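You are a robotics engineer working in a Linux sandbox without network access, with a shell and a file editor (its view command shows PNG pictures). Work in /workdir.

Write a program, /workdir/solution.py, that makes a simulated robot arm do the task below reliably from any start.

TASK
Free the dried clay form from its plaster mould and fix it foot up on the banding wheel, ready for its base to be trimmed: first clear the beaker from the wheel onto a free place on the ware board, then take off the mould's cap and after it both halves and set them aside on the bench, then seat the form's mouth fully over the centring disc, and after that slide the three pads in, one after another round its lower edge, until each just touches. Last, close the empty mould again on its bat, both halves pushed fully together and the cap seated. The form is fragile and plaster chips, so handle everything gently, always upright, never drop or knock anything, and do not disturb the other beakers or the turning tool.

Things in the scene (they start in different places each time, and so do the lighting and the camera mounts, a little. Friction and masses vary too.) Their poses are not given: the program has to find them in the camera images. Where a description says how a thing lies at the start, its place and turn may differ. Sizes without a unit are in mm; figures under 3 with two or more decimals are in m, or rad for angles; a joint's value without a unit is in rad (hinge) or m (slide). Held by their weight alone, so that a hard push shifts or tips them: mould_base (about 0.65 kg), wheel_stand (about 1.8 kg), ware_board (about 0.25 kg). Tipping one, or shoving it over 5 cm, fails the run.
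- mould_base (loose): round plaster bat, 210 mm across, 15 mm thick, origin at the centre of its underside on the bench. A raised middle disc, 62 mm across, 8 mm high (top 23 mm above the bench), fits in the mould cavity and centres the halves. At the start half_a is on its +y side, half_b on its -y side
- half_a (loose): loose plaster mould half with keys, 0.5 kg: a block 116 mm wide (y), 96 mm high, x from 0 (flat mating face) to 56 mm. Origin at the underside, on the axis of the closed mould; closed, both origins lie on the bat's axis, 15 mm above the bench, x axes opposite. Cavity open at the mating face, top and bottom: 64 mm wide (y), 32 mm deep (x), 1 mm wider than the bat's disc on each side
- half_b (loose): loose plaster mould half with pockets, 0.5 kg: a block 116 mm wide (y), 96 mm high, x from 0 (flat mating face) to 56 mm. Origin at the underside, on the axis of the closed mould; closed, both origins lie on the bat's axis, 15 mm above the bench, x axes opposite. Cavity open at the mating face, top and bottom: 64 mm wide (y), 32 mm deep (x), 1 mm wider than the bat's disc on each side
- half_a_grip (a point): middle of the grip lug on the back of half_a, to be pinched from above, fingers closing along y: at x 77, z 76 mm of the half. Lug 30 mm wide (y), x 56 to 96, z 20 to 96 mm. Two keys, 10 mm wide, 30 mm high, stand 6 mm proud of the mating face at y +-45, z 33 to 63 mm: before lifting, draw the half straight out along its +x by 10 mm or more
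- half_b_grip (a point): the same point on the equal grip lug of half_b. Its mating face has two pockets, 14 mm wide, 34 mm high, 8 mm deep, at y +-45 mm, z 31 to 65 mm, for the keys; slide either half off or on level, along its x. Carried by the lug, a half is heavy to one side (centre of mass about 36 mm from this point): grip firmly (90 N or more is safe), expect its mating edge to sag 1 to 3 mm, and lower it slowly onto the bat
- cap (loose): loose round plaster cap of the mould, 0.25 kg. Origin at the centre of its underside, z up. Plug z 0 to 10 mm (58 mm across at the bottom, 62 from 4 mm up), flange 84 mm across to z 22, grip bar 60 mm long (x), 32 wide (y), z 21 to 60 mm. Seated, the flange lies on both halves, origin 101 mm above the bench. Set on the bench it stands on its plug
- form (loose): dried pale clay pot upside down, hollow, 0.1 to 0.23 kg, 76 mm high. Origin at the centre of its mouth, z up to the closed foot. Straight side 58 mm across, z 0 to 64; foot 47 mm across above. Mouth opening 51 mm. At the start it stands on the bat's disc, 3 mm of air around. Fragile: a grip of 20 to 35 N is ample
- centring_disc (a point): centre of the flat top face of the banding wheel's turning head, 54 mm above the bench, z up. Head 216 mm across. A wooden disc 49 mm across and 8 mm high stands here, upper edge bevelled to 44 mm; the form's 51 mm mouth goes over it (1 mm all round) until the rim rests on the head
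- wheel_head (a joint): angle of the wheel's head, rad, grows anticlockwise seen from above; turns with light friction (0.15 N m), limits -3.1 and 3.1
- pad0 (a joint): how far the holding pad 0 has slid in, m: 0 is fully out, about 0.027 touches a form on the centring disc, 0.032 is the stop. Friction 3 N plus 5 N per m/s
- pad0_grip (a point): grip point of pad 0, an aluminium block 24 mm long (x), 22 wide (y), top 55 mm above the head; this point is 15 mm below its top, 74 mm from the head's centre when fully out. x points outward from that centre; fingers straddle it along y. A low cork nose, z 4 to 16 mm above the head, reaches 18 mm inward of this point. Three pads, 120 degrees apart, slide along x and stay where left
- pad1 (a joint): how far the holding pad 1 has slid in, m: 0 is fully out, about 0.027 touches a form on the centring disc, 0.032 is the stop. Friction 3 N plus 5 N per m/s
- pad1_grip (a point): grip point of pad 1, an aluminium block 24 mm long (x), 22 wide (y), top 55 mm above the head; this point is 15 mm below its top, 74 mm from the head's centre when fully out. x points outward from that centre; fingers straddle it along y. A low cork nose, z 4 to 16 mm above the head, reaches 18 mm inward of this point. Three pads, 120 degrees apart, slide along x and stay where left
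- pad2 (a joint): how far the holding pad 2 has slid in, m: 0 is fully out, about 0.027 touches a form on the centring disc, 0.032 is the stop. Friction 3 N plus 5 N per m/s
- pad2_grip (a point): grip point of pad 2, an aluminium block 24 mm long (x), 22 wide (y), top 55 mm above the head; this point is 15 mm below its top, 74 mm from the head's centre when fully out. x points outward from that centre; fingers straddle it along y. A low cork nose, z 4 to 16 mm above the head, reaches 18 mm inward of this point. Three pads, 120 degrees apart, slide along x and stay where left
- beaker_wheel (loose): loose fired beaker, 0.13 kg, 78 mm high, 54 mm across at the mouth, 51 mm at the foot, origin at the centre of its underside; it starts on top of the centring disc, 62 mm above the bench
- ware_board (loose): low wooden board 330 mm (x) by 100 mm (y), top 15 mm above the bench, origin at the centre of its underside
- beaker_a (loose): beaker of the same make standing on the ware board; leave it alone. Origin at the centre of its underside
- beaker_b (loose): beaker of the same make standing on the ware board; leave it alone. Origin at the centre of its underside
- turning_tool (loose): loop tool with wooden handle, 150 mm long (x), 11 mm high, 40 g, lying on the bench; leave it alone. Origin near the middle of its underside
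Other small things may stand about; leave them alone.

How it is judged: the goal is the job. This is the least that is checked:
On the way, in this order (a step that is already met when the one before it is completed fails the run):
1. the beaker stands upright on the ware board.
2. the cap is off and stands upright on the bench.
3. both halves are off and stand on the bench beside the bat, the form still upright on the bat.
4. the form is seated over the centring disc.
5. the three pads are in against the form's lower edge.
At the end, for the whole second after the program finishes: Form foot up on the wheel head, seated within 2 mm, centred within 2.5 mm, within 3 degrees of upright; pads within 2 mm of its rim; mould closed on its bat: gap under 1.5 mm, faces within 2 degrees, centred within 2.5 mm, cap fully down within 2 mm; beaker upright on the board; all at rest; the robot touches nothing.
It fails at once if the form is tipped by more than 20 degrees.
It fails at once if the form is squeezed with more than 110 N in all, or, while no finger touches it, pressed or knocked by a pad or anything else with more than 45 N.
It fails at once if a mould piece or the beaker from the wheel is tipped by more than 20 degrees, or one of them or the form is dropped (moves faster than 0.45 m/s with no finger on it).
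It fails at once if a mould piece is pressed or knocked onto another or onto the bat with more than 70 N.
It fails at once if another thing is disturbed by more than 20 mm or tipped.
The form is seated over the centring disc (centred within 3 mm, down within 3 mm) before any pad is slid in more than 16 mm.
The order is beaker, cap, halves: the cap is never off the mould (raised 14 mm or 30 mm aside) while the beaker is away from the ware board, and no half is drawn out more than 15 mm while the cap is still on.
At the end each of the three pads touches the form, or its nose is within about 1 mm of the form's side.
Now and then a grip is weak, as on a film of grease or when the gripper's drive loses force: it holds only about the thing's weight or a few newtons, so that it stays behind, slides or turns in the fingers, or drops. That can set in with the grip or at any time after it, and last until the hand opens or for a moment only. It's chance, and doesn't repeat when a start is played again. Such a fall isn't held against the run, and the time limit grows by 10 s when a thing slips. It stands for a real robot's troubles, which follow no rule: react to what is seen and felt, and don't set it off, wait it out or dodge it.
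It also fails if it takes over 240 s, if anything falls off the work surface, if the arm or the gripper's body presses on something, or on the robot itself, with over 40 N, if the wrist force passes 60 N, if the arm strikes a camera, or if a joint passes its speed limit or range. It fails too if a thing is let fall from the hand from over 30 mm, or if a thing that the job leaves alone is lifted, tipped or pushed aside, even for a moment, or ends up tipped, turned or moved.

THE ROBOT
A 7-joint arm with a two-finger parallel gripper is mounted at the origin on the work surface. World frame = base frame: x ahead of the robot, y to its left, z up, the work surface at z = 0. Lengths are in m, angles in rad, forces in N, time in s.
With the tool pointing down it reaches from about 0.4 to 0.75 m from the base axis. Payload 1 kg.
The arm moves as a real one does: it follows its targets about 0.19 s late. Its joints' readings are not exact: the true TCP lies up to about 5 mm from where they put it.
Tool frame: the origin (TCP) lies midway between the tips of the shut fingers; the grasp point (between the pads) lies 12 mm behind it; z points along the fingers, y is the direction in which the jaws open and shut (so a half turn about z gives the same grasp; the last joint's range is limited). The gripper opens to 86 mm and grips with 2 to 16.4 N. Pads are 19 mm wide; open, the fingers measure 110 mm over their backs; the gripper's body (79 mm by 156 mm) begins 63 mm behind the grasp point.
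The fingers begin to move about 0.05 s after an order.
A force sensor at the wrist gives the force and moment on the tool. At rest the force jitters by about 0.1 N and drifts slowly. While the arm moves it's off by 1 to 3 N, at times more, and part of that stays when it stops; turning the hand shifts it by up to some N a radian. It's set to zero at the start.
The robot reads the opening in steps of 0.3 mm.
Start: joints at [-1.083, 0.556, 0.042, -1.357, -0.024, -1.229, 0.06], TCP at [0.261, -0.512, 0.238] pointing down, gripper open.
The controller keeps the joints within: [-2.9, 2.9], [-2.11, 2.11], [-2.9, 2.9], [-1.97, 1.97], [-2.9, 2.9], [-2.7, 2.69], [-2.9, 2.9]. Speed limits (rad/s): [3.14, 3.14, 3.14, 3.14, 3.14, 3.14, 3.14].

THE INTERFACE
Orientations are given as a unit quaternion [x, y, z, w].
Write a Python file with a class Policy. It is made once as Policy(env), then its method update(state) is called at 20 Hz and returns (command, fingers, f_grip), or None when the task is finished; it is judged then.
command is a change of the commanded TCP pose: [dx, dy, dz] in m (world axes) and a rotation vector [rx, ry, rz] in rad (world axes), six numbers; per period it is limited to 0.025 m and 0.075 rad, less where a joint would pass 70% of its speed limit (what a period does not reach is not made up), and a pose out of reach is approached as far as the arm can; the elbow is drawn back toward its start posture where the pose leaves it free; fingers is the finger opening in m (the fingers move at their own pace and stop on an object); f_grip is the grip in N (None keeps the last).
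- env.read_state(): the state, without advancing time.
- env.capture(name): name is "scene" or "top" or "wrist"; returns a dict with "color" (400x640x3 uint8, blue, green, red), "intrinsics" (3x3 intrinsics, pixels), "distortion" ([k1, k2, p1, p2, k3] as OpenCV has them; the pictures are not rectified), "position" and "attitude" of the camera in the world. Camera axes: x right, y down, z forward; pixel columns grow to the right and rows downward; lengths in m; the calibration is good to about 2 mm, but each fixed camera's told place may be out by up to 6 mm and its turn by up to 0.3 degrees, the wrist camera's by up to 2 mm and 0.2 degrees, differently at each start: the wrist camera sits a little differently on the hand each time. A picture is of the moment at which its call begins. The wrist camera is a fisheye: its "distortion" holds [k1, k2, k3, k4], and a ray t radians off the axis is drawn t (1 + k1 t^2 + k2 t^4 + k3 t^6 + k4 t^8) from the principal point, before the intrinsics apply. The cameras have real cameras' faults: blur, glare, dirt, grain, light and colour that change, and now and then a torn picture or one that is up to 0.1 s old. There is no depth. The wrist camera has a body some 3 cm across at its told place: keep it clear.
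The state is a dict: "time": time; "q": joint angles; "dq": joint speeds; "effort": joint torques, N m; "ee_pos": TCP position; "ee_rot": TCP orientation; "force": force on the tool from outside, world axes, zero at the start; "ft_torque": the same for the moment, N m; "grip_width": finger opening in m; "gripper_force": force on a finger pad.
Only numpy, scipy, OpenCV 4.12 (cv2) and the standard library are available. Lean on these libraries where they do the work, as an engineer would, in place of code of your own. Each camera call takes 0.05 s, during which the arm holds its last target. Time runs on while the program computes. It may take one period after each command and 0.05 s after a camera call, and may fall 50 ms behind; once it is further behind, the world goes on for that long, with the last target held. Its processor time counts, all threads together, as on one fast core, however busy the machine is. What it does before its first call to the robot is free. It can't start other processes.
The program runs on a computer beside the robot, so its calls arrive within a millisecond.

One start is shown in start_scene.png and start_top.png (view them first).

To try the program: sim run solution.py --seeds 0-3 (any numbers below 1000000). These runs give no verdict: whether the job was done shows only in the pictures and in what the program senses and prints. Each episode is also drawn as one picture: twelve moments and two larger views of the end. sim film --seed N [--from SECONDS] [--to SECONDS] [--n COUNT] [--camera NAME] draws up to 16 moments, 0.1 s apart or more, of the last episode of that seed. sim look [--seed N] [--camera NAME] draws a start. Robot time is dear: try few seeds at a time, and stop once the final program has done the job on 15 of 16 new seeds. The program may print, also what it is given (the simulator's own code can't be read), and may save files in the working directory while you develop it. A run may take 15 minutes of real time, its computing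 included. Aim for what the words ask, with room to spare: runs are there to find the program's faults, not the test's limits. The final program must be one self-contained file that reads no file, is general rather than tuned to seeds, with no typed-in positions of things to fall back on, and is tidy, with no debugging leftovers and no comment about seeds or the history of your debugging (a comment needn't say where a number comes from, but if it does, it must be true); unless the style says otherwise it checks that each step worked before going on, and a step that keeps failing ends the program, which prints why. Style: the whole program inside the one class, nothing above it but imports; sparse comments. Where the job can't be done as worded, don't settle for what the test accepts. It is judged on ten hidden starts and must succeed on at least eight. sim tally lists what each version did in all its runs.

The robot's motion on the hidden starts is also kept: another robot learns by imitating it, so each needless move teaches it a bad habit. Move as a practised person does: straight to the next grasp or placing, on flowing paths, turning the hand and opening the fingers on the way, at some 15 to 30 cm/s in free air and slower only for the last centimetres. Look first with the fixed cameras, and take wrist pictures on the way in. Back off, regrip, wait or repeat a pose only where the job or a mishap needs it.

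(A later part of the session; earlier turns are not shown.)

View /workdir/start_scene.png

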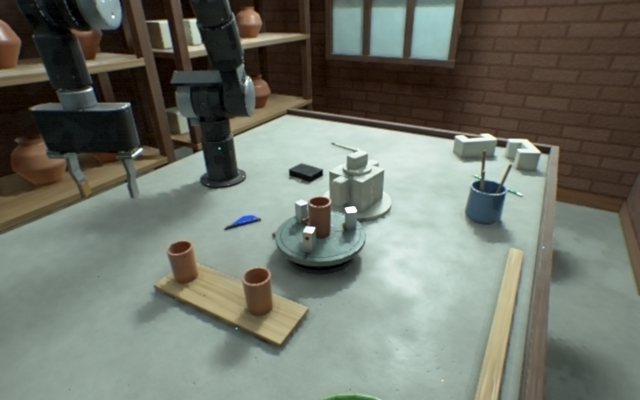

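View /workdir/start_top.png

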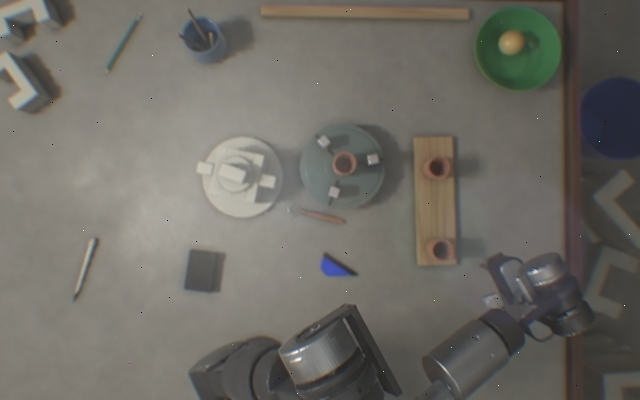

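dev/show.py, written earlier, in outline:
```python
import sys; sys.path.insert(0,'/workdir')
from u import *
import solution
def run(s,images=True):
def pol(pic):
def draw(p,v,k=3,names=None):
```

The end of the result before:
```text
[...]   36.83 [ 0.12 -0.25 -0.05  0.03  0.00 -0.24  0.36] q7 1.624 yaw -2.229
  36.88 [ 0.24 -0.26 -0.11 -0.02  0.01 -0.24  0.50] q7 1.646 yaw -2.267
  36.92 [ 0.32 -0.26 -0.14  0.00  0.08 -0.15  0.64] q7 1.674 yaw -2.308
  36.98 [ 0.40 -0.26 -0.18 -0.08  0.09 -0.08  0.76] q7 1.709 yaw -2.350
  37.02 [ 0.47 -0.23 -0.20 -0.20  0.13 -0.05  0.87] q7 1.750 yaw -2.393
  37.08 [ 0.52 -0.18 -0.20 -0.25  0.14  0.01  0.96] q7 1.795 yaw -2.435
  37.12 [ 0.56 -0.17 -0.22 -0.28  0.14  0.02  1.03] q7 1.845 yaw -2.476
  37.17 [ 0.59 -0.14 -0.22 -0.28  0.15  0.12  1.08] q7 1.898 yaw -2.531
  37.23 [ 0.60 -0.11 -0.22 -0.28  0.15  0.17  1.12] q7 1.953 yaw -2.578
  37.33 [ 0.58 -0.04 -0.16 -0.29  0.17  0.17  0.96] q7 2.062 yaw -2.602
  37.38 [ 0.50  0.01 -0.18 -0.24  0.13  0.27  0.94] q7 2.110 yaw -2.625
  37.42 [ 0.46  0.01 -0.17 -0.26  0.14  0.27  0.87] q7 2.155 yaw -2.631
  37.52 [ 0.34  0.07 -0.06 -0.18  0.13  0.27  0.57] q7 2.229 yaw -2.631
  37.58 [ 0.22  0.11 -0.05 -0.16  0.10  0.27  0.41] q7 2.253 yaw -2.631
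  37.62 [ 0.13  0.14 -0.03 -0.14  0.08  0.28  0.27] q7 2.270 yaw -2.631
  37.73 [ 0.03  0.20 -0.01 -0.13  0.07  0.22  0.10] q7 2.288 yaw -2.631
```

```bash
cd /workdir/dev; export OPENBLAS_NUM_THREADS=1; python3 - <<'E'
from show import *
np.set_printoptions(precision=2)
for s in (204,324,103,102,401):
    log,pics,ev=run(s,False)
    T=np.array([l['time'] for l in log]);Q=np.array([l['q'] for l in log]);D=np.array([l['dq'] for l in log])
    r=np.diff(Q,axis=0)/np.diff(T)[:,None]-(D[1:]+D[:-1])/2
    j=np.abs(np.diff(D,axis=0))
    print(s,'resid',[(round(T[i],2),log[i]['where'][-22:],int(np.abs(r[i]).argmax()),round(float(np.abs(r[i]).max()),2)) for i in np.argsort(-np.abs(r).max(1))[:4]])
    print(s,'jump',[(round(T[i],2),log[i]['where'][-22:],int(j[i].argmax()),round(float(j[i].max()),2)) for i in np.argsort(-j.max(1))[:4]])
log,pics,ev=run(204,False)
for l in log:
    if 54.2<l['time']<58.2: print('%.2f'%l['time'],l['where'][-18:],l['dq'],l['sent'][3:]*57.3,'%.1f'%(l['grip_width']*1e3))
E
```

```text
204 resid [(np.float64(11.92), 'put_aside/lower/travel', 6, 0.13), (np.float64(33.02), 'eat_form/release/pause', 5, 0.1), (np.float64(16.42), 'pick', 4, 0.08), (np.float64(43.58), 'lose_mould/pick/travel', 3, 0.08)]
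204 jump [(np.float64(10.22), 'pick/travel', 6, 0.37), (np.float64(43.98), 'lose_mould/pick/travel', 3, 0.33), (np.float64(37.42), 'slide_pad/travel', 6, 0.3), (np.float64(24.58), 'put_aside/lower/travel', 5, 0.3)]
324 resid [(np.float64(24.19), 'put_aside/lower/travel', 5, 0.09), (np.float64(67.98), 'ose_half/release/pause', 5, 0.09), (np.float64(77.28), 'seat_cap/release/pause', 5, 0.09), (np.float64(58.83), 'lose_half/lower/travel', 3, 0.08)]
324 jump [(np.float64(43.64), 'lose_mould/pick/travel', 3, 0.35), (np.float64(58.73), 'lose_half/lower/travel', 5, 0.31), (np.float64(58.93), 'lose_half/lower/travel', 5, 0.31), (np.float64(24.69), 'put_aside/lower/travel', 5, 0.31)]
103 resid [(np.float64(39.05), 'eat_form/release/pause', 5, 0.09), (np.float64(32.5), 'ut_aside/release/pause', 5, 0.09), (np.float64(67.0), 'recover/pause', 5, 0.09), (np.float64(50.95), 'close_mould/pick', 5, 0.09)]
103 jump [(np.float64(46.6), 'slide_pad/travel', 6, 0.32), (np.float64(49.9), 'lose_mould/pick/travel', 3, 0.32), (np.float64(64.95), 'pick/travel', 3, 0.29), (np.float64(40.5), 'slide_pad/travel', 6, 0.29)]
102 resid [(np.float64(46.1), 'lose_half/lower/travel', 3, 0.09), (np.float64(43.25), 'lose_mould/pick/travel', 3, 0.09), (np.float64(24.85), 'put_aside/lower/travel', 3, 0.09), (np.float64(41.25), 'slide_pad/push', 5, 0.08)]
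102 jump [(np.float64(46.0), 'lose_half/lower/travel', 5, 0.34), (np.float64(24.75), 'put_aside/lower/travel', 5, 0.33), (np.float64(34.15), 'slide_pad/travel', 6, 0.31), (np.float64(25.25), 'put_aside/lower/travel', 3, 0.31)]
401 resid [(np.float64(46.28), 'ose_half/release/pause', 5, 0.1), (np.float64(68.32), 'seat_cap/release/pause', 5, 0.09), (np.float64(21.42), 'pick', 5, 0.08), (np.float64(64.82), 'pick', 5, 0.08)]
401 jump [(np.float64(58.08), 'pick/travel', 3, 0.31), (np.float64(35.83), 'slide_pad/travel', 6, 0.29), (np.float64(59.92), 'recover/put_back/glide', 5, 0.28), (np.float64(39.28), 'slide_pad/travel', 6, 0.25)]
54.27 _half/lower/travel [-0.03 -0.08 -0.01  0.00 -0.00 -0.08  0.01] [ -0.00  -0.00 -98.64] 29.9
54.33 _half/lower/travel [-0.04 -0.10  0.01  0.01  0.00 -0.00 -0.09] [ -0.00  -0.00 -98.59] 29.9
54.38 ver/put_back/glide [-0.05 -0.14  0.01 -0.05 -0.01  0.01 -0.11] [  0.08  -0.11 -98.68] 29.9
54.48 ver/put_back/glide [-0.12 -0.15 -0.03 -0.21 -0.01 -0.06 -0.09] [  0.06  -0.09 -98.68] 29.9
54.52 ver/put_back/glide [-0.07 -0.02 -0.04  0.00 -0.03 -0.09 -0.00] [  0.04  -0.07 -98.68] 29.9
54.58 ver/put_back/glide [0.02 0.03 0.03 0.08 0.02 0.07 0.01] [  0.01  -0.04 -98.68] 29.9
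54.62 ver/put_back/glide [ 0.10 -0.00  0.03  0.10  0.04 -0.13  0.09] [ -0.00  -0.03 -98.68] 29.9
54.67 ver/put_back/glide [ 0.09  0.02  0.01  0.14  0.00 -0.02  0.05] [ -0.01  -0.02 -98.68] 29.9
54.73 ver/put_back/pause [ 0.03  0.08  0.01  0.14 -0.03  0.05  0.02] [ -0.01  -0.02 -98.68] 29.9
54.77 ver/put_back/pause [ 0.00  0.09 -0.00  0.05  0.00 -0.04  0.04] [ -0.01  -0.02 -98.68] 29.9
54.83 ver/put_back/pause [ 0.00  0.08 -0.00  0.01 -0.01 -0.04  0.02] [ -0.01  -0.02 -98.68] 29.9
54.88 ver/put_back/pause [0.01 0.06 0.01 0.01 0.00 0.00 0.02] [ -0.01  -0.02 -98.68] 29.9
54.92 ver/put_back/pause [0.02 0.03 0.02 0.03 0.01 0.01 0.01] [ -0.01  -0.02 -98.68] 29.9
54.98 over/put_back/push [ 0.02  0.01  0.02  0.03 -0.01  0.01  0.01] [ -0.01  -0.02 -98.68] 29.9
55.02 over/put_back/push [ 0.02  0.01  0.01  0.02 -0.02  0.00  0.01] [ -0.01  -0.02 -98.68] 29.9
55.08 over/put_back/push [ 0.00  0.01 -0.00  0.02 -0.01 -0.01  0.02] [ -0.01  -0.02 -98.68] 29.9
55.12 over/put_back/push [-0.00  0.02 -0.00  0.01 -0.02  0.01  0.00] [ -0.01  -0.02 -98.68] 29.9
55.17 over/put_back/push [-0.00  0.03  0.00 -0.01 -0.01  0.00  0.01] [ -0.01  -0.02 -98.68] 29.9
55.23 over/put_back/push [ 0.00  0.04  0.00 -0.00 -0.00  0.04  0.01] [ -0.01  -0.02 -98.68] 29.9
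55.27 over/put_back/push [-0.00  0.03  0.01  0.01 -0.01  0.08 -0.00] [ -0.01  -0.02 -98.68] 29.9
55.33 over/put_back/push [ 0.00  0.03  0.00  0.00 -0.01  0.05  0.01] [ -0.01  -0.02 -98.68] 29.9
55.38 over/put_back/push [-0.00  0.03  0.00 -0.01 -0.00  0.04  0.00] [ -0.01  -0.02 -98.68] 29.9
55.42 over/put_back/push [-0.00  0.03  0.00 -0.00 -0.00  0.06  0.00] [ -0.01  -0.02 -98.68] 29.9
55.48 over/put_back/push [ 0.00  0.02 -0.00 -0.02 -0.01  0.09 -0.01] [ -0.01  -0.02 -98.68] 29.9
55.52 over/put_back/push [ 0.00  0.02  0.00 -0.04 -0.00  0.05  0.00] [ -0.01  -0.02 -98.68] 29.9
55.58 over/put_back/push [ 0.00  0.03  0.00 -0.06  0.00  0.05  0.00] [ -0.01  -0.02 -98.68] 29.9
55.62 over/put_back/push [ 0.01  0.03 -0.00 -0.05 -0.00  0.05 -0.00] [ -0.01  -0.02 -98.68] 29.9
55.67 over/put_back/push [ 0.01  0.02  0.00  0.01 -0.01 -0.00  0.01] [ -0.01  -0.02 -98.68] 29.9
55.73 over/put_back/push [-0.00  0.00  0.00  0.00 -0.01  0.00  0.00] [ -0.01  -0.02 -98.68] 29.9
55.77 ould/recover/pause [-0.00  0.02  0.00  0.01  0.01  0.03  0.00] [ -0.01  -0.02 -98.68] 29.9
55.83 ould/recover/pause [-0.00  0.04  0.01  0.02 -0.00  0.03  0.00] [ -0.01  -0.02 -98.68] 30.2
55.88 ould/recover/pause [ 0.00 -0.02 -0.01 -0.05  0.01  0.07 -0.04] [ -0.01  -0.02 -98.68] 30.2
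55.92 ould/recover/pause [-0.00  0.00  0.00  0.02  0.01 -0.03  0.01] [ -0.01  -0.02 -98.68] 30.2
55.98 ould/recover/pause [ 0.00  0.00  0.00  0.00 -0.02 -0.01 -0.00] [ -0.01  -0.02 -98.68] 30.2
56.02 ould/recover/pause [-0.00 -0.00 -0.00 -0.00  0.00  0.01 -0.00] [ -0.01  -0.02 -98.68] 30.2
56.08 ould/recover/pause [-0.00  0.00  0.01  0.00 -0.02 -0.02  0.01] [ -0.01  -0.02 -98.68] 29.9
56.12 ould/recover/pause [ 0.00  0.00  0.01  0.00 -0.01 -0.01 -0.00] [ -0.01  -0.02 -98.68] 29.9
56.17 ould/recover/pause [-0.00 -0.01 -0.00 -0.02  0.01 -0.04 -0.02] [ -0.01  -0.02 -98.68] 33.9
56.23 ould/recover/pause [-0.00  0.01  0.00  0.01 -0.00  0.03 -0.00] [ -0.01  -0.02 -98.68] 41.3
56.27 ould/recover/pause [ 0.00 -0.00 -0.00 -0.02  0.00 -0.02 -0.00] [ -0.01  -0.02 -98.68] 49.6
56.33 ould/recover/pause [0.00 0.00 0.00 0.01 0.00 0.02 0.03] [ -0.01  -0.02 -98.68] 55.1
56.38 uld/recover/travel [-0.00 -0.00  0.01 -0.00 -0.00 -0.01 -0.00] [ -0.01  -0.01 -98.68] 57.0
56.42 uld/recover/travel [ 0.00  0.00  0.00 -0.00 -0.00 -0.00  0.00] [  0.00   0.00 -98.68] 57.6
56.48 uld/recover/travel [-0.00  0.00  0.01  0.00  0.00 -0.02 -0.00] [  0.00   0.00 -98.68] 57.9
56.52 uld/recover/travel [-0.00 -0.00  0.00 -0.00  0.00 -0.06 -0.00] [  0.00   0.00 -98.68] 57.9
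56.58 uld/recover/travel [-0.01 -0.04  0.01 -0.01  0.01 -0.10  0.00] [  0.00   0.00 -98.68] 57.9
56.62 uld/recover/travel [-0.00 -0.10  0.01  0.00  0.00 -0.15  0.00] [  0.00   0.00 -98.68] 57.9
56.67 uld/recover/travel [-0.00 -0.16  0.01  0.06 -0.00 -0.19  0.00] [  0.00   0.00 -98.68] 57.9
56.73 uld/recover/travel [-0.01 -0.19  0.01  0.10 -0.00 -0.22 -0.00] [  0.00   0.00 -98.68] 57.9
56.77 uld/recover/travel [-0.02 -0.21  0.01  0.11 -0.00 -0.26 -0.00] [  0.00   0.00 -98.68] 57.9
56.83 uld/recover/travel [-0.02 -0.20  0.01  0.11 -0.00 -0.27 -0.00] [  0.00   0.00 -98.68] 57.9
56.88 uld/recover/travel [-0.01 -0.19  0.02  0.10  0.00 -0.27  0.00] [  0.00   0.00 -98.68] 57.9
56.92 uld/recover/travel [-0.01 -0.17  0.02  0.10 -0.00 -0.25  0.00] [  0.00   0.00 -98.68] 57.9
56.98 uld/recover/settle [-0.01 -0.14  0.02  0.08  0.00 -0.20  0.00] [  0.00   0.00 -98.68] 57.9
57.02 uld/recover/settle [-0.01 -0.10  0.01  0.06  0.02 -0.15 -0.00] [  0.00   0.00 -98.68] 57.9
57.08 uld/recover/settle [-0.01 -0.06  0.01  0.03  0.00 -0.10  0.00] [  0.00   0.00 -98.68] 57.9
57.12 _mould/pick/travel [-0.01 -0.03  0.01  0.01  0.01 -0.07 -0.00] [  0.00  -0.00 -99.12] 57.9
57.67 _mould/pick/travel [-0.00 -0.00 -0.00  0.00  0.00 -0.00  0.00] [  0.00  -0.00 -99.23] 57.9
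57.77 _mould/pick/travel [-0.00 -0.00 -0.00  0.01  0.00  0.00 -0.00] [  0.00  -0.00 -99.23] 54.5
57.82 _mould/pick/travel [ 0.00 -0.00 -0.00 -0.01  0.01  0.04  0.05] [  0.00  -0.00 -99.22] 54.2
57.87 _mould/pick/travel [ 0.00  0.03 -0.00  0.03 -0.01  0.16  0.04] [  0.00  -0.00 -99.22] 54.2
57.97 _mould/pick/travel [-0.00  0.11 -0.00 -0.07  0.00  0.10  0.02] [  0.00  -0.00 -99.22] 53.9
58.02 _mould/pick/travel [ 0.00  0.10 -0.00 -0.08 -0.00  0.10  0.01] [  0.00  -0.00 -99.22] 53.9
58.07 _mould/pick/travel [-0.00  0.09 -0.00 -0.06 -0.00  0.12  0.01] [  0.00  -0.00 -99.22] 53.9
58.17 _mould/pick/travel [ 0.00  0.08  0.00 -0.05  0.00  0.09  0.01] [  0.00  -0.00 -99.23] 53.9
```

```bash
cd /workdir/dev; export OPENBLAS_NUM_THREADS=1; python3 - <<'E'
from show import *
np.set_printoptions(precision=2)
log,pics,ev=run(204,False)
for l in log:
    if 10.9<l['time']<12.3: print('%.2f'%l['time'],l['where'][-12:],'%.1f'%(l['ee_pos'][2]*1e3),l['dq'],'q7 %.4f'%l['q'][6],'e7 %.2f'%l['effort'][6],l['force'],'Tz %.3f'%l['ft_torque'][2],'w%.1f g%.1f'%(l['grip_width']*1e3,l['gripper_force']))
for c in pics:
    if 11.7<c['st']['time']<12.2: print(c['st']['time'],c['st']['dq'])
for s in (204,324,325,103,102,401):
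    log,pics,ev=run(s,False)
    print(s,max(np.abs(l['dq']).max() for l in log)/3.14)
E
```

```text
10.93 pick/settle 130.1 [-0.03  0.00  0.05 -0.03 -0.03  0.04 -0.05] q7 2.2343 e7 -0.22 [ 0.06  0.08 -0.02] Tz 0.002 w46.8 g0.0
10.97 pick 129.5 [-0.03 -0.00  0.05 -0.02 -0.03  0.03 -0.05] q7 2.2317 e7 -0.22 [-0.00 -0.12 -0.23] Tz 0.007 w45.0 g0.0
11.03 pick 129.2 [-0.03 -0.00  0.04 -0.02 -0.03  0.02 -0.03] q7 2.2299 e7 -0.23 [-0.01 -0.03 -0.27] Tz -0.001 w44.4 g0.0
11.07 pick 128.9 [-0.03  0.00  0.04 -0.00 -0.04  0.00 -0.01] q7 2.2289 e7 -0.21 [-0.34 -0.19  0.03] Tz 0.001 w40.0 g0.0
11.12 pick 128.8 [-0.02 -0.00  0.04  0.00 -0.04 -0.00 -0.02] q7 2.2282 e7 -0.21 [ 0.54 -0.16 -0.36] Tz 0.025 w33.0 g15.4
11.18 lower/travel 128.8 [-0.02 -0.01  0.04 -0.01 -0.03 -0.00  0.01] q7 2.2293 e7 -0.16 [-0.24 -0.15  0.41] Tz -0.025 w33.0 g15.6
11.22 lower/travel 128.8 [-0.02 -0.02  0.04 -0.01 -0.02 -0.02  0.01] q7 2.2287 e7 -0.08 [ 0.45 -0.21 -2.57] Tz 0.007 w33.0 g15.7
11.32 lower/travel 129.2 [-0.02  0.01  0.03  0.01 -0.02  0.03 -0.00] q7 2.2288 e7 0.13 [ 0.39  0.24 -2.11] Tz 0.001 w33.0 g15.7
11.38 lower/travel 128.8 [-0.02  0.00  0.03 -0.02 -0.02 -0.02  0.00] q7 2.2288 e7 0.25 [ 0.57  0.21 -2.28] Tz 0.007 w33.0 g15.7
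11.43 lower/travel 128.9 [-0.02 -0.02  0.03 -0.02 -0.02 -0.02  0.03] q7 2.2301 e7 0.22 [ 0.28 -0.21 -2.57] Tz -0.004 w33.0 g15.7
11.53 lower/travel 130.5 [-0.01 -0.05  0.02  0.01 -0.02 -0.03  0.02] q7 2.2324 e7 0.21 [-0.02 -0.14 -2.39] Tz 0.006 w33.0 g15.7
11.57 lower/travel 131.9 [-0.01 -0.05  0.02  0.00 -0.03 -0.05  0.02] q7 2.2334 e7 0.22 [ 0.50 -0.05 -2.42] Tz -0.010 w33.0 g15.7
11.62 lower/travel 133.2 [-0.01 -0.05  0.02 -0.01 -0.03 -0.04  0.01] q7 2.2344 e7 0.22 [ 0.24  0.03 -2.74] Tz 0.004 w33.0 g15.7
11.72 lower/travel 136.4 [-0.01 -0.07  0.01 -0.01 -0.03 -0.08  0.02] q7 2.2367 e7 0.22 [ 0.73 -0.23 -2.59] Tz 0.005 w33.0 g15.7
11.78 lower/travel 138.1 [-0.01 -0.05  0.02  0.03 -0.02 -0.13  0.02] q7 2.2378 e7 0.21 [ 0.50  0.03 -2.81] Tz 0.001 w33.0 g15.7
11.82 lower/travel 140.3 [-0.01 -0.08  0.02  0.04 -0.02 -0.16  0.03] q7 2.2390 e7 0.22 [-0.30  0.35 -3.17] Tz -0.000 w33.0 g15.7
11.93 lower/travel 148.2 [ 0.02 -0.12 -0.03  0.08  0.06 -0.11 -0.01] q7 2.2480 e7 0.08 [ 0.97 -0.88 -3.18] Tz -0.178 w32.0 g16.4
11.97 lower/travel 152.3 [ 0.01 -0.12  0.00  0.01 -0.05 -0.08  0.21] q7 2.2468 e7 0.25 [ 0.80  0.47 -1.71] Tz 0.005 w32.0 g16.4
12.03 lower/travel 155.6 [ 0.09 -0.13 -0.02 -0.03 -0.03 -0.13  0.13] q7 2.2527 e7 0.23 [ 0.26 -1.27 -2.74] Tz 0.002 w32.0 g16.4
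12.12 lower/travel 162.1 [ 0.28 -0.16  0.03 -0.13  0.04 -0.03  0.19] q7 2.2706 e7 0.23 [ 0.65 -0.73 -1.55] Tz 0.006 w32.0 g16.4
12.18 lower/travel 163.2 [ 0.30 -0.13 -0.00 -0.23 -0.01  0.04  0.24] q7 2.2812 e7 0.24 [ 0.82  0.99 -1.15] Tz 0.005 w32.0 g16.4
12.22 lower/travel 162.7 [ 0.31 -0.14 -0.02 -0.30 -0.01  0.08  0.28] q7 2.2946 e7 0.24 [ 0.50 -0.24 -1.80] Tz -0.002 w32.0 g16.4
12.28 lower/travel 162.3 [ 0.37 -0.16 -0.00 -0.30  0.00  0.12  0.32] q7 2.3099 e7 0.22 [-0.34 -1.46 -2.46] Tz 0.003 w32.0 g16.4
11.825 [-0.01 -0.08  0.02  0.04 -0.02 -0.16  0.03]
12.025 [ 0.09 -0.13 -0.02 -0.03 -0.03 -0.13  0.13]
204 0.3550969413212447
324 0.33486966897316417
325 0.3720177501598606
103 0.391362346394251
102 0.34275200284120866
401 0.3258796734813467
```

```bash
cd /workdir && md5sum solution.py && sed -n 1,420p solution.py
```

```bash
cd /workdir && sed -n 420,830p solution.py
```

```bash
cd /workdir && sed -n 830,1240p solution.py
```

```text
81fc5fcdcd1aa01e6ac09a0c19a7e955  solution.py
from collections import deque
from itertools import permutations, product
from types import SimpleNamespace as Record

import cv2
import numpy as np
from scipy import ndimage
from scipy.spatial.transform import Rotation


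class Policy:
    """Frees a clay form from its mould, fixes it on the banding wheel and closes the mould.

    A hand pose is (x, y, z, tilt x, tilt y, yaw); a change of pose is a shift and a rotation vector.
    """

    class Failure(Exception):
        """The job cannot go on."""

    class Mishap(Failure):
        """A step went wrong and may be tried again."""

    # Shapes as they appear, in mm: boxes (x0, x1, y0, y1, z0, z1) and upright cones (r0, r1, z0, z1).
    SHAPES = {
        "bat": [(105, 105, 0, 15), (31, 31, 15, 23)],
        "half": [(0, 32, -58, -32, 0, 96), (0, 32, 32, 58, 0, 96), (32, 56, -58, 58, 0, 96),
                 (56, 95.4, -14.4, 14.4, 20.6, 95.4)],
        "cap": [(29, 31, 0, 10), (42, 42, 10, 22), (-29.3, 29.3, -15.3, 15.3, 22, 59.3)],
        "form": [(29, 29, 0, 64), (23.5, 23, 64, 76)],
        "head": [(107, 107, -12, 0), (24.5, 22, 0, 8)],
        "pad": [(-12, 12, -11, 11, 0, 55), (-18, -12, -9, 9, 4, 16)],
        "beaker": [(25.3, 26.7, 0, 78)],
        "board": [(-165, 165, -50, 50, 0, 15)],
    }
    # Inner rims: radius and height in mm, and half the angle they span.
    RINGS = {"half": [(32.4, 0, 1.5), (32.4, 96, 1.5)], "beaker": [(23.2, 78, np.pi)]}
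    # Grasps in m: x and z of the TCP in the thing's frame, and the thing's width there.
    GRASPS = {"beaker": (0, 0.053, 0.054), "cap": (0, 0.030, 0.032), "half": (0.072, 0.042, 0.030),
              "form": (0, 0.036, 0.058)}
    # Outline of a finger in mm: tool x, outward from the pad's face, tool z.
    FINGER = [[(9.5, 0, 0), (-9.5, 0, 0), (-9.5, 0, -24)],
              [(10.4, 7.3, -1), (10.8, 6.7, -29), (11.7, 11.4, -50), (11.6, 10, -67)]]
    FINGER_EDGE, FINGER_BACK = 0.0095, 0.0075
    # Where the TCP is commanded to be at the start; commands are changes from there.
    FIRST_TARGET = (0.2608, -0.5125, 0.2385)
    # Shoulder height, wrist to TCP, and the least and greatest distance from shoulder to wrist.
    SHOULDER, HAND, STRETCH = 0.282, 0.309, (0.456, 0.786)
    AREA, CELL = (0.15, 0.87, -0.66, 0.6), 0.003
    PERIOD, GRIP, LIGHT_GRIP, SPAN = 0.05, 16.4, 2.0, 0.086
    PADS, HALVES = ("pad0", "pad1", "pad2"), ("half_a", "half_b")
    UP = np.array([0, 0, 1.0])

    def __init__(self, env):
        cv2.setNumThreads(1)
        self.env = env
        self.models = {name: self.make_model(name) for name in self.SHAPES}
        x0, x1, y0, y1 = self.AREA
        size = round((x1 - x0) / self.CELL), round((y1 - y0) / self.CELL)
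        self.cells = np.dstack(np.indices(size)) * self.CELL + (x0, y0)
        self.things, self.spots, self.clutter = {}, {}, None
        self.bracket, self.mount = None, np.zeros(3)
        self.history = deque(maxlen=40)
        self.opening, self.grip = self.SPAN, self.GRIP
        self.held, self.preload_until = None, 0
        self.steps = self.job()

    def update(self, state):
        if not self.history:
            self.target = np.r_[self.FIRST_TARGET, 0, 0, self.pose_of(self.hand_of(state))[5]]
            self.sent = self.target.copy()
        self.state = state
        self.history.append(state)
        try:
            next(self.steps)
        except StopIteration:
            return None
        except self.Failure as failure:
            print("Stopped:", failure)
            return None
        rest = self.within_reach(self.target) - self.sent
        if self.now() < self.preload_until:
            # Take up the joints' friction for a lift, which otherwise starts some mm aside.
            out = np.r_[self.target[:2], 0] / np.hypot(*self.target[:2])
            rest += np.r_[0.003 * out + 0.007 * self.UP, 0.009 * np.cross(out, self.UP)]
        share = 1 / max(1, np.linalg.norm(rest[:3]) / 0.024, np.linalg.norm(rest[3:]) / 0.073)
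        before, self.sent = self.sent, self.sent + share * rest
        turn = Rotation.from_matrix(self.attitude(self.sent) @ self.attitude(before).T)
        return np.r_[share * rest[:3], turn.as_rotvec()], self.opening, self.grip

    # ---------------------------------------------------------------- geometry

    @staticmethod
    def spin(vector):
        return cv2.Rodrigues(np.array(vector, float))[0]

    def turn(self, yaw):
        return self.spin((0, 0, yaw))

    @staticmethod
    def heading(rot):
        return np.arctan2(rot[1, 0], rot[0, 0])

    @staticmethod
    def wrap(angle, period=2 * np.pi):
        return (angle + period / 2) % period - period / 2

    def attitude(self, pose):
        return self.spin((pose[3], pose[4], 0)) @ self.turn(pose[5]) * (1, -1, -1)

    def pose_of(self, hand, near=0.0):
        tilt = np.cross(hand.rot[:, 2], self.UP)
        yaw = self.heading(self.spin(-tilt) @ hand.rot)
        return np.r_[hand.pos, tilt[:2], near + self.wrap(yaw - near)]

    @staticmethod
    def hand_of(state):
        return Record(pos=np.array(state["ee_pos"]), width=state["grip_width"],
                      rot=Rotation.from_quat(state["ee_rot"]).as_matrix())

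    @staticmethod
    def sample_line(a, b, step):
        a, b = np.asarray(a, float), np.asarray(b, float)
        length = np.linalg.norm(b - a)
        n = max(int(length / step), 2)
        points = a + np.outer((np.arange(n) + 1) / (n + 1), b - a)
        return np.hstack([points, np.tile((b - a) / length, (n, 1))])

    @staticmethod
    def sample_ring(r, z, arc=np.pi):
        a = np.linspace(-arc, arc, int(2 * arc * r / 0.004), endpoint=False)
        c, s = np.cos(a), np.sin(a)
        return np.column_stack([r * c, r * s, z + 0 * a, -s, c, 0 * a])

    @staticmethod
    def to_world(frame, rows):
        return np.hstack([rows[:, :3] @ frame.rot.T + frame.pos, rows[:, 3:] @ frame.rot.T])

    def make_model(self, shape):
        """A shape's solids in m, and its edges as rows of point and tangent."""
        solids = self.SHAPES[shape]
        boxes = np.array([s for s in solids if len(s) == 6], float).reshape(-1, 3, 2) / 1000
        cones = np.array([s for s in solids if len(s) == 4], float).reshape(-1, 4) / 1000
        edges = []
        for box in boxes:
            for axis in range(3):
                u, v = np.delete(np.eye(3), axis, 0)
                for i, j in np.ndindex(2, 2):
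                    a = u * (u @ box[:, i]) + v * (v @ box[:, j])
                    line = self.sample_line(*(a + np.outer(box[axis], np.eye(3)[axis])), 0.004)
                    around = line[:, None, :3] + 1e-4 * np.array([u + v, u - v, v - u, -u - v])
                    around = around[:, :, None]
                    filled = ((around > boxes[..., 0]) & (around < boxes[..., 1])).all(3).any(2)
                    edges.append(line[filled.sum(1) % 2 == 1])
        for r0, r1, z0, z1 in cones:
            edges += [self.sample_ring(r0, z0), self.sample_ring(r1, z1)]
        edges = np.vstack(edges)
        if shape == "half":
            # The cavity is round, not the square notch that the boxes leave.
            edges = edges[(edges[:, 0] < 0.0015) | (np.abs(edges[:, :2]).max(1) > 0.033)]
        for r, z, arc in self.RINGS.get(shape, ()):
            edges = np.vstack([edges, self.sample_ring(r / 1000, z / 1000, arc)])
        return Record(shape=shape, boxes=boxes, cones=cones, edges=edges)

    def add(self, name, shape, pos, yaw=0.0, base=None, doubt=(0.006, 0.006, 0.004, 0.03)):
        """Enter a thing in the world model; on a base, its doubt is relative to that base."""
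        self.things[name] = Record(model=self.models[shape], pos=np.array(pos, float), base=base,
                                   rot=self.turn(yaw), cov=self.level_cov(*doubt), seen=None)

    @staticmethod
    def level_cov(x, y, z, yaw):
        return np.diag(np.square([x, y, z, 0, 0, yaw]) + 1e-12)

    def family(self, name):
        return [name] + [n for n, t in self.things.items() if t.base == name]

    def split(self, names):
        return [self.things[n] for n in names], [t for n, t in self.things.items() if n not in names]

    def moved(self, group, change):
        """The things of a group after a shift and a turn about the first of them."""
        pivot, rot = group[0].pos, self.spin(change[3:])
        return [Record(model=t.model, pos=pivot + rot @ (t.pos - pivot) + change[:3], rot=rot @ t.rot)
                for t in group]

    def shift(self, group, change):
        for t, new in zip(group, self.moved(group, change)):
            t.pos, t.rot = new.pos, new.rot

    @staticmethod
    def blocked(boxes, cones, eye, points, shrink=0.0007):
        """Which points the solids hide from the eye."""
        ray = points - eye + 1e-9
        hidden = np.zeros(len(points), bool)
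        for box in boxes:
            t0, t1 = (box[:, 0] + shrink - eye) / ray, (box[:, 1] - shrink - eye) / ray
            hidden |= np.minimum(t0, t1).max(1).clip(0) < np.maximum(t0, t1).min(1).clip(None, 1)
        for r0, r1, z0, z1 in cones:
            a, b = (ray[:, :2] ** 2).sum(1), ray[:, :2] @ eye[:2]
            root = np.sqrt((b * b - a * (eye[:2] @ eye[:2] - (min(r0, r1) - shrink) ** 2)).clip(0))
            t0, t1 = (z0 + shrink - eye[2]) / ray[:, 2], (z1 - shrink - eye[2]) / ray[:, 2]
            enter = np.maximum((-b - root) / a, np.minimum(t0, t1)).clip(0)
            hidden |= enter < np.minimum((root - b) / a, np.maximum(t0, t1)).clip(None, 1)
        return hidden

    # ---------------------------------------------------------------- pictures

    def picture(self, camera, count=1):
        state = self.env.read_state()
        shots = [self.env.capture(camera) for _ in range(count)]
        if count > 1:
            shots[0]["color"] = np.median([s["color"] for s in shots], 0).astype(np.uint8)
        return self.make_view(shots[0], state)

    def make_view(self, shot, state):
        view = Record(pos=np.array(shot["position"]), K=np.asarray(shot["intrinsics"], float),
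                      rot=Rotation.from_quat(shot["attitude"]).as_matrix(), hand=None,
                      lens=np.asarray(shot["distortion"], float), color=shot["color"])
        if len(view.lens) == 4:
            if self.bracket is None:
                hand = self.hand_of(state)
                self.bracket = Record(pos=(view.pos - hand.pos) @ hand.rot, rot=hand.rot.T @ view.rot)
            # A stale picture comes with the camera's pose of that moment, so take the hand's from it.
            rot = view.rot @ self.bracket.rot.T
            view.hand = Record(pos=view.pos - rot @ self.bracket.pos, rot=rot, width=state["grip_width"])
            view.pos = view.pos + rot @ self.mount
        smooth = cv2.GaussianBlur(view.color.astype(np.float32), (5, 5), 0.7)
        view.gx = cv2.Sobel(smooth, -1, 1, 0, scale=1 / 8)
        view.gy = cv2.Sobel(smooth, -1, 0, 1, scale=1 / 8)
        grain = np.linalg.norm(view.gy[60:280:4, 160:480:4], axis=2)
        view.noise = max(float(np.median(grain)), 0.5)
        return view

    @staticmethod
    def project(view, points):
        local = np.ascontiguousarray((points - view.pos) @ view.rot).reshape(-1, 1, 3)
        model = cv2.fisheye if view.hand else cv2
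        pixels = model.projectPoints(local, np.zeros(3), np.zeros(3), view.K, view.lens)[0]
        return pixels.reshape(*points.shape[:-1], 2)

    def outline(self, view, group, others=()):
        """The group's edge samples that the camera can see."""
        rows = []
        for t in group:
            eye = (view.pos - t.pos) @ t.rot
            edges = [t.model.edges]
            for r0, r1, z0, z1 in t.model.cones:
                if z1 - z0 > 0.03 and np.hypot(*eye[:2]) > 1.3 * r1:
                    for side in (-1, 1):
                        a = np.arctan2(eye[1], eye[0]) + side * np.arccos(r1 / np.hypot(*eye[:2]))
                        c, s = np.cos(a), np.sin(a)
                        edges.append(self.sample_line((r0 * c, r0 * s, z0), (r1 * c, r1 * s, z1), 0.004))
            rows.append(self.to_world(t, np.vstack(edges)))
        rows = np.vstack(rows)
        ray = rows[:, :3] - view.pos
        ray /= np.linalg.norm(ray, axis=1, keepdims=True)
        rows = rows[(ray @ view.rot[:, 2] > 0.45) & (np.abs((ray * rows[:, 3:]).sum(1)) < 0.93)]
        for t in (*group, *others):
            if np.linalg.norm((t.pos - group[0].pos)[:2]) < 0.3:
                rows = rows[~self.blocked(t.model.boxes, t.model.cones, (view.pos - t.pos) @ t.rot,
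                                          (rows[:, :3] - t.pos) @ t.rot)]
        if view.hand:
            hand, w = view.hand, view.hand.width / 2
            eye, local = (view.pos - hand.pos) @ hand.rot, (rows[:, :3] - hand.pos) @ hand.rot
            finger = np.array([[[-0.011, 0.011], [w, w + 0.008], [-0.03, 0.001]],
                               [[-0.012, 0.012], [w + 0.002, w + 0.012], [-0.07, -0.025]],
                               [[-0.02, 0.016], [w, w + 0.06], [-0.09, -0.066]]])
            mirror = finger.copy()
            mirror[:, 1] = -finger[:, 1, ::-1]
            behind_body = eye[0] - local[:, 0] > 0.82 * (local[:, 2] - eye[2])
            rows = rows[~(behind_body | self.blocked([*finger, *mirror], [], eye, local, -0.0015))]
        if len(rows):
            uv = self.project(view, rows[:, :3])
            rows = rows[((uv > 6) & (uv < np.array(view.color.shape[1::-1]) - 7)).all(1)]
        return rows

    def linearise(self, view, rows):
        """Pixels and normals of edge samples, and their motion in the picture per metre."""
        eps = 1e-4
        uv = self.project(view, rows[:, :3] + eps * np.vstack([np.zeros(3), np.eye(3)])[:, None])
        jac = (uv[1:] - uv[0]).transpose(1, 2, 0) / eps
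        along = np.einsum("nij,nj->ni", jac, rows[:, 3:])
        return uv[0], along[:, ::-1] * (1, -1) / np.linalg.norm(along, axis=1, keepdims=True), jac

    @staticmethod
    def contrast(view, uv, normal):
        """Colour gradient across and along an edge at pixels uv (sample, trial, 2)."""
        uv = uv.astype(np.float32)
        gx, gy = (cv2.remap(g, uv, None, cv2.INTER_LINEAR) for g in (view.gx, view.gy))
        nx, ny = normal.astype(np.float32).T[..., None, None]
        return (np.sqrt(np.einsum("ijk,ijk->ij", g, g)) for g in (gx * nx + gy * ny, gy * nx - gx * ny))

    def scores(self, view, group, others, shifts):
        """How well the outline lies on edges of the picture after each shift."""
        rows = self.outline(view, group, others)
        if len(rows) < 12:
            return np.zeros(len(shifts))
        uv, normal, jac = self.linearise(view, rows)
        uv = uv[:, None] + shifts @ jac.transpose(0, 2, 1)
        across, along = self.contrast(view, uv, normal)
        return ((across - along) / (across + along + 4 * view.noise)).mean(0)

    def scan(self, views, group, others, yaws, span, step, slack=1):
        """Best (change, score) on a grid of shifts and turns; views may differ by the slack."""
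        axis = np.arange(-round(span / step), round(span / step) + 1) * step
        shifts = np.stack(np.meshgrid(axis, axis, 0), -1).reshape(-1, 3)
        best = np.zeros(6), -1
        for yaw in yaws:
            trial = self.moved(group, np.r_[np.zeros(5), yaw])
            maps = [self.scores(v, trial, others, shifts).reshape(len(axis), -1) for v in views]
            total = np.mean([0.8 * ndimage.maximum_filter(m, slack) + 0.2 * m for m in maps], 0).ravel()
            if total.max() > best[1]:
                best = np.r_[shifts[total.argmax()], 0, 0, yaw], total.max()
        return best

    def align(self, view, rows, pivot, cov, reach):
        """Robust fit of edge samples: the change of pose, its information, the share matched."""
        if len(rows) < 12:
            return np.zeros(6), np.zeros((6, 6)), 0.0
        uv, normal, jac = self.linearise(view, rows)
        jac = np.einsum("ni,nij->nj", normal, jac)
        jac = np.hstack([jac, np.cross(rows[:, :3] - pivot, jac)])
        steps = np.arange(-reach - 1, reach + 1.5)
        across, along = self.contrast(view, uv[:, None] + steps[:, None] * normal[:, None], normal)
        left, mid, right = across[:, :-2], across[:, 1:-1], across[:, 2:]
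        peak = (mid > left) & (mid >= right) & (mid > 1.5 * along[:, 1:-1])
        offset = steps[1:-1] + 0.5 * (right - left) / np.maximum(2 * mid - left - right, 1e-6) * peak
        merit = peak * mid ** 2 / (mid ** 2 + (4 * view.noise) ** 2)
        merit *= np.sqrt(mid / (mid.max(1, keepdims=True) + 1e-6))
        change, prior = np.zeros(6), np.linalg.inv(cov)
        for sigma in np.r_[np.geomspace(reach / 2, 0.6, 8), 0.6, 0.6]:
            weight = merit * np.exp(-0.5 * ((offset - (jac @ change)[:, None]) / sigma) ** 2)
            weight /= weight.sum(1, keepdims=True) + 0.15
            info = (jac.T * weight.sum(1)) @ jac
            change = np.linalg.solve(info + prior, jac.T @ (weight * offset).sum(1))
        return change, info, weight.sum(1).mean()

    def fit(self, view, group, others, cov, span=0.0):
        """Fit a group in one view, after a coarse search over the span if there is one."""
        change = self.scan([view], group, others, [0], span, span / 6)[0] if span else np.zeros(6)
        for reach in (4.0, 2.0):
            trial = self.moved(group, change)
            rows = self.outline(view, trial, others)
            step, info, share = self.align(view, rows, trial[0].pos, cov, reach)
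            change = change + step
        return Record(change=change, info=info, share=share, count=len(rows))

    def calibrate_mount(self, view):
        """The wrist camera's offset from its told place, from where the fingers appear."""
        hand = view.hand
        rows = np.vstack([
            self.sample_line(*((np.array(p) / 1000 + (0, hand.width / 2, 0)) * (1, side, 1)
                               for p in ends), 0.001)
            for side in (-1, 1) for line in self.FINGER for ends in zip(line, line[1:])])
        cov = self.level_cov(0.002, 0.002, 0.002, 0)
        self.mount -= self.align(view, self.to_world(hand, rows), hand.pos, cov, 5.0)[0][:3] @ hand.rot

    def refine(self, view, name, error):
        """Kalman update of a thing, and of all that stands on it, from one view."""
        group, others = self.split(self.family(name))
        thing = group[0]
        doubt = np.sqrt(thing.cov[0, 0] + thing.cov[1, 1] + error[0, 0] + error[1, 1])
        span = min(2.5 * doubt, 0.02) if doubt > 0.003 else 0
        if thing.cov[5, 5] > 0.1 ** 2:
            self.shift(group, self.scan([view], group, others, np.arange(-5, 6) * 0.08, 0, 1)[0])
        fit = self.fit(view, group, others, thing.cov + error, span)
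        if fit.share < 0.35 or fit.count < 30:
            return None
        noise = np.linalg.inv(fit.info / 4 + 1e-2 * np.eye(6)) + error
        gain = thing.cov @ np.linalg.inv(thing.cov + noise)
        self.shift(group, gain @ fit.change)
        thing.cov = (np.eye(6) - gain) @ thing.cov + 1e-12 * np.eye(6)
        fit.rest = fit.change - gain @ fit.change
        return fit

    def track(self, view, name):
        """Update a thing from a wrist view: first with its base, then each thing on that base."""
        root = self.things[name].base or name
        thing, pose = self.things[root], self.pose_of(view.hand, self.sent[5])
        if thing.seen is not None:
            # The arm's own error changes as it moves.
            turned = abs(pose[5] - thing.seen[5])
            drift = min(0.008 * np.linalg.norm((pose - thing.seen)[:3]) + 0.001 * turned, 0.003) + 2e-4
            thing.cov = thing.cov + self.level_cov(drift, drift, 0.3 * drift, drift)
        thing.seen = pose
        # Blur draws a picture out along the hand's path; depth is known least.
        late = 0.015 * self.velocity()
        late[:3] += np.cross(late[3:], thing.pos - view.hand.pos)
        depth = 0.012 * np.r_[thing.pos - view.pos, 0, 0, 0]
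        far = 0.15 * np.linalg.norm(depth)
        error = self.level_cov(far, far, far, 0.004) + np.outer(late, late) + np.outer(depth, depth)
        base = self.refine(view, root, error)
        if base and np.linalg.norm(late[:3]) < 0.004:
            # Things on the base are judged against where this same picture puts the base.
            back = view.pos.copy()
            view.pos = view.pos - base.rest[:3]
            for child in self.family(root)[1:]:
                self.refine(view, child, self.level_cov(far, far, 0, 0.01))
            view.pos = back

    # ---------------------------------------------------------------- survey

    def plan_view(self, view, z):
        """The picture redrawn on the level plane at height z: rows along x, columns along y."""
        plane = np.array([[0, self.CELL, self.AREA[0]], [self.CELL, 0, self.AREA[2]], [0, 0, z]])
        plane[:, 2] -= view.pos
        maps = cv2.initUndistortRectifyMap(view.K, view.lens, np.linalg.inv(view.rot.T @ plane),
                                           np.eye(3), self.cells.shape[1::-1], cv2.CV_32FC1)
        image = cv2.remap(cv2.medianBlur(view.color, 3), *maps, cv2.INTER_LINEAR,
                          borderMode=cv2.BORDER_REPLICATE)
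        return cv2.GaussianBlur(image.astype(np.float32), (0, 0), 1.0)

    def edge_field(self, view, z):
        """Edge direction on a level plane, as cosine and sine of the doubled angle."""
        image = self.plan_view(view, z)
        gx, gy = cv2.Sobel(image, -1, 0, 1, scale=1 / 8), cv2.Sobel(image, -1, 1, 0, scale=1 / 8)
        xx, yy, xy = (np.einsum("ijk,ijk->ij", a, b) for a, b in ((gx, gx), (gy, gy), (gx, gy)))
        return np.dstack([xx - yy, 2 * xy]) / (xx + yy + (2.5 * view.noise) ** 2)[..., None]

    def match(self, fields, shape, z, yaw=0.0):
        """Score, at every place of the plan, of a shape's outer outline at its own height z."""
```

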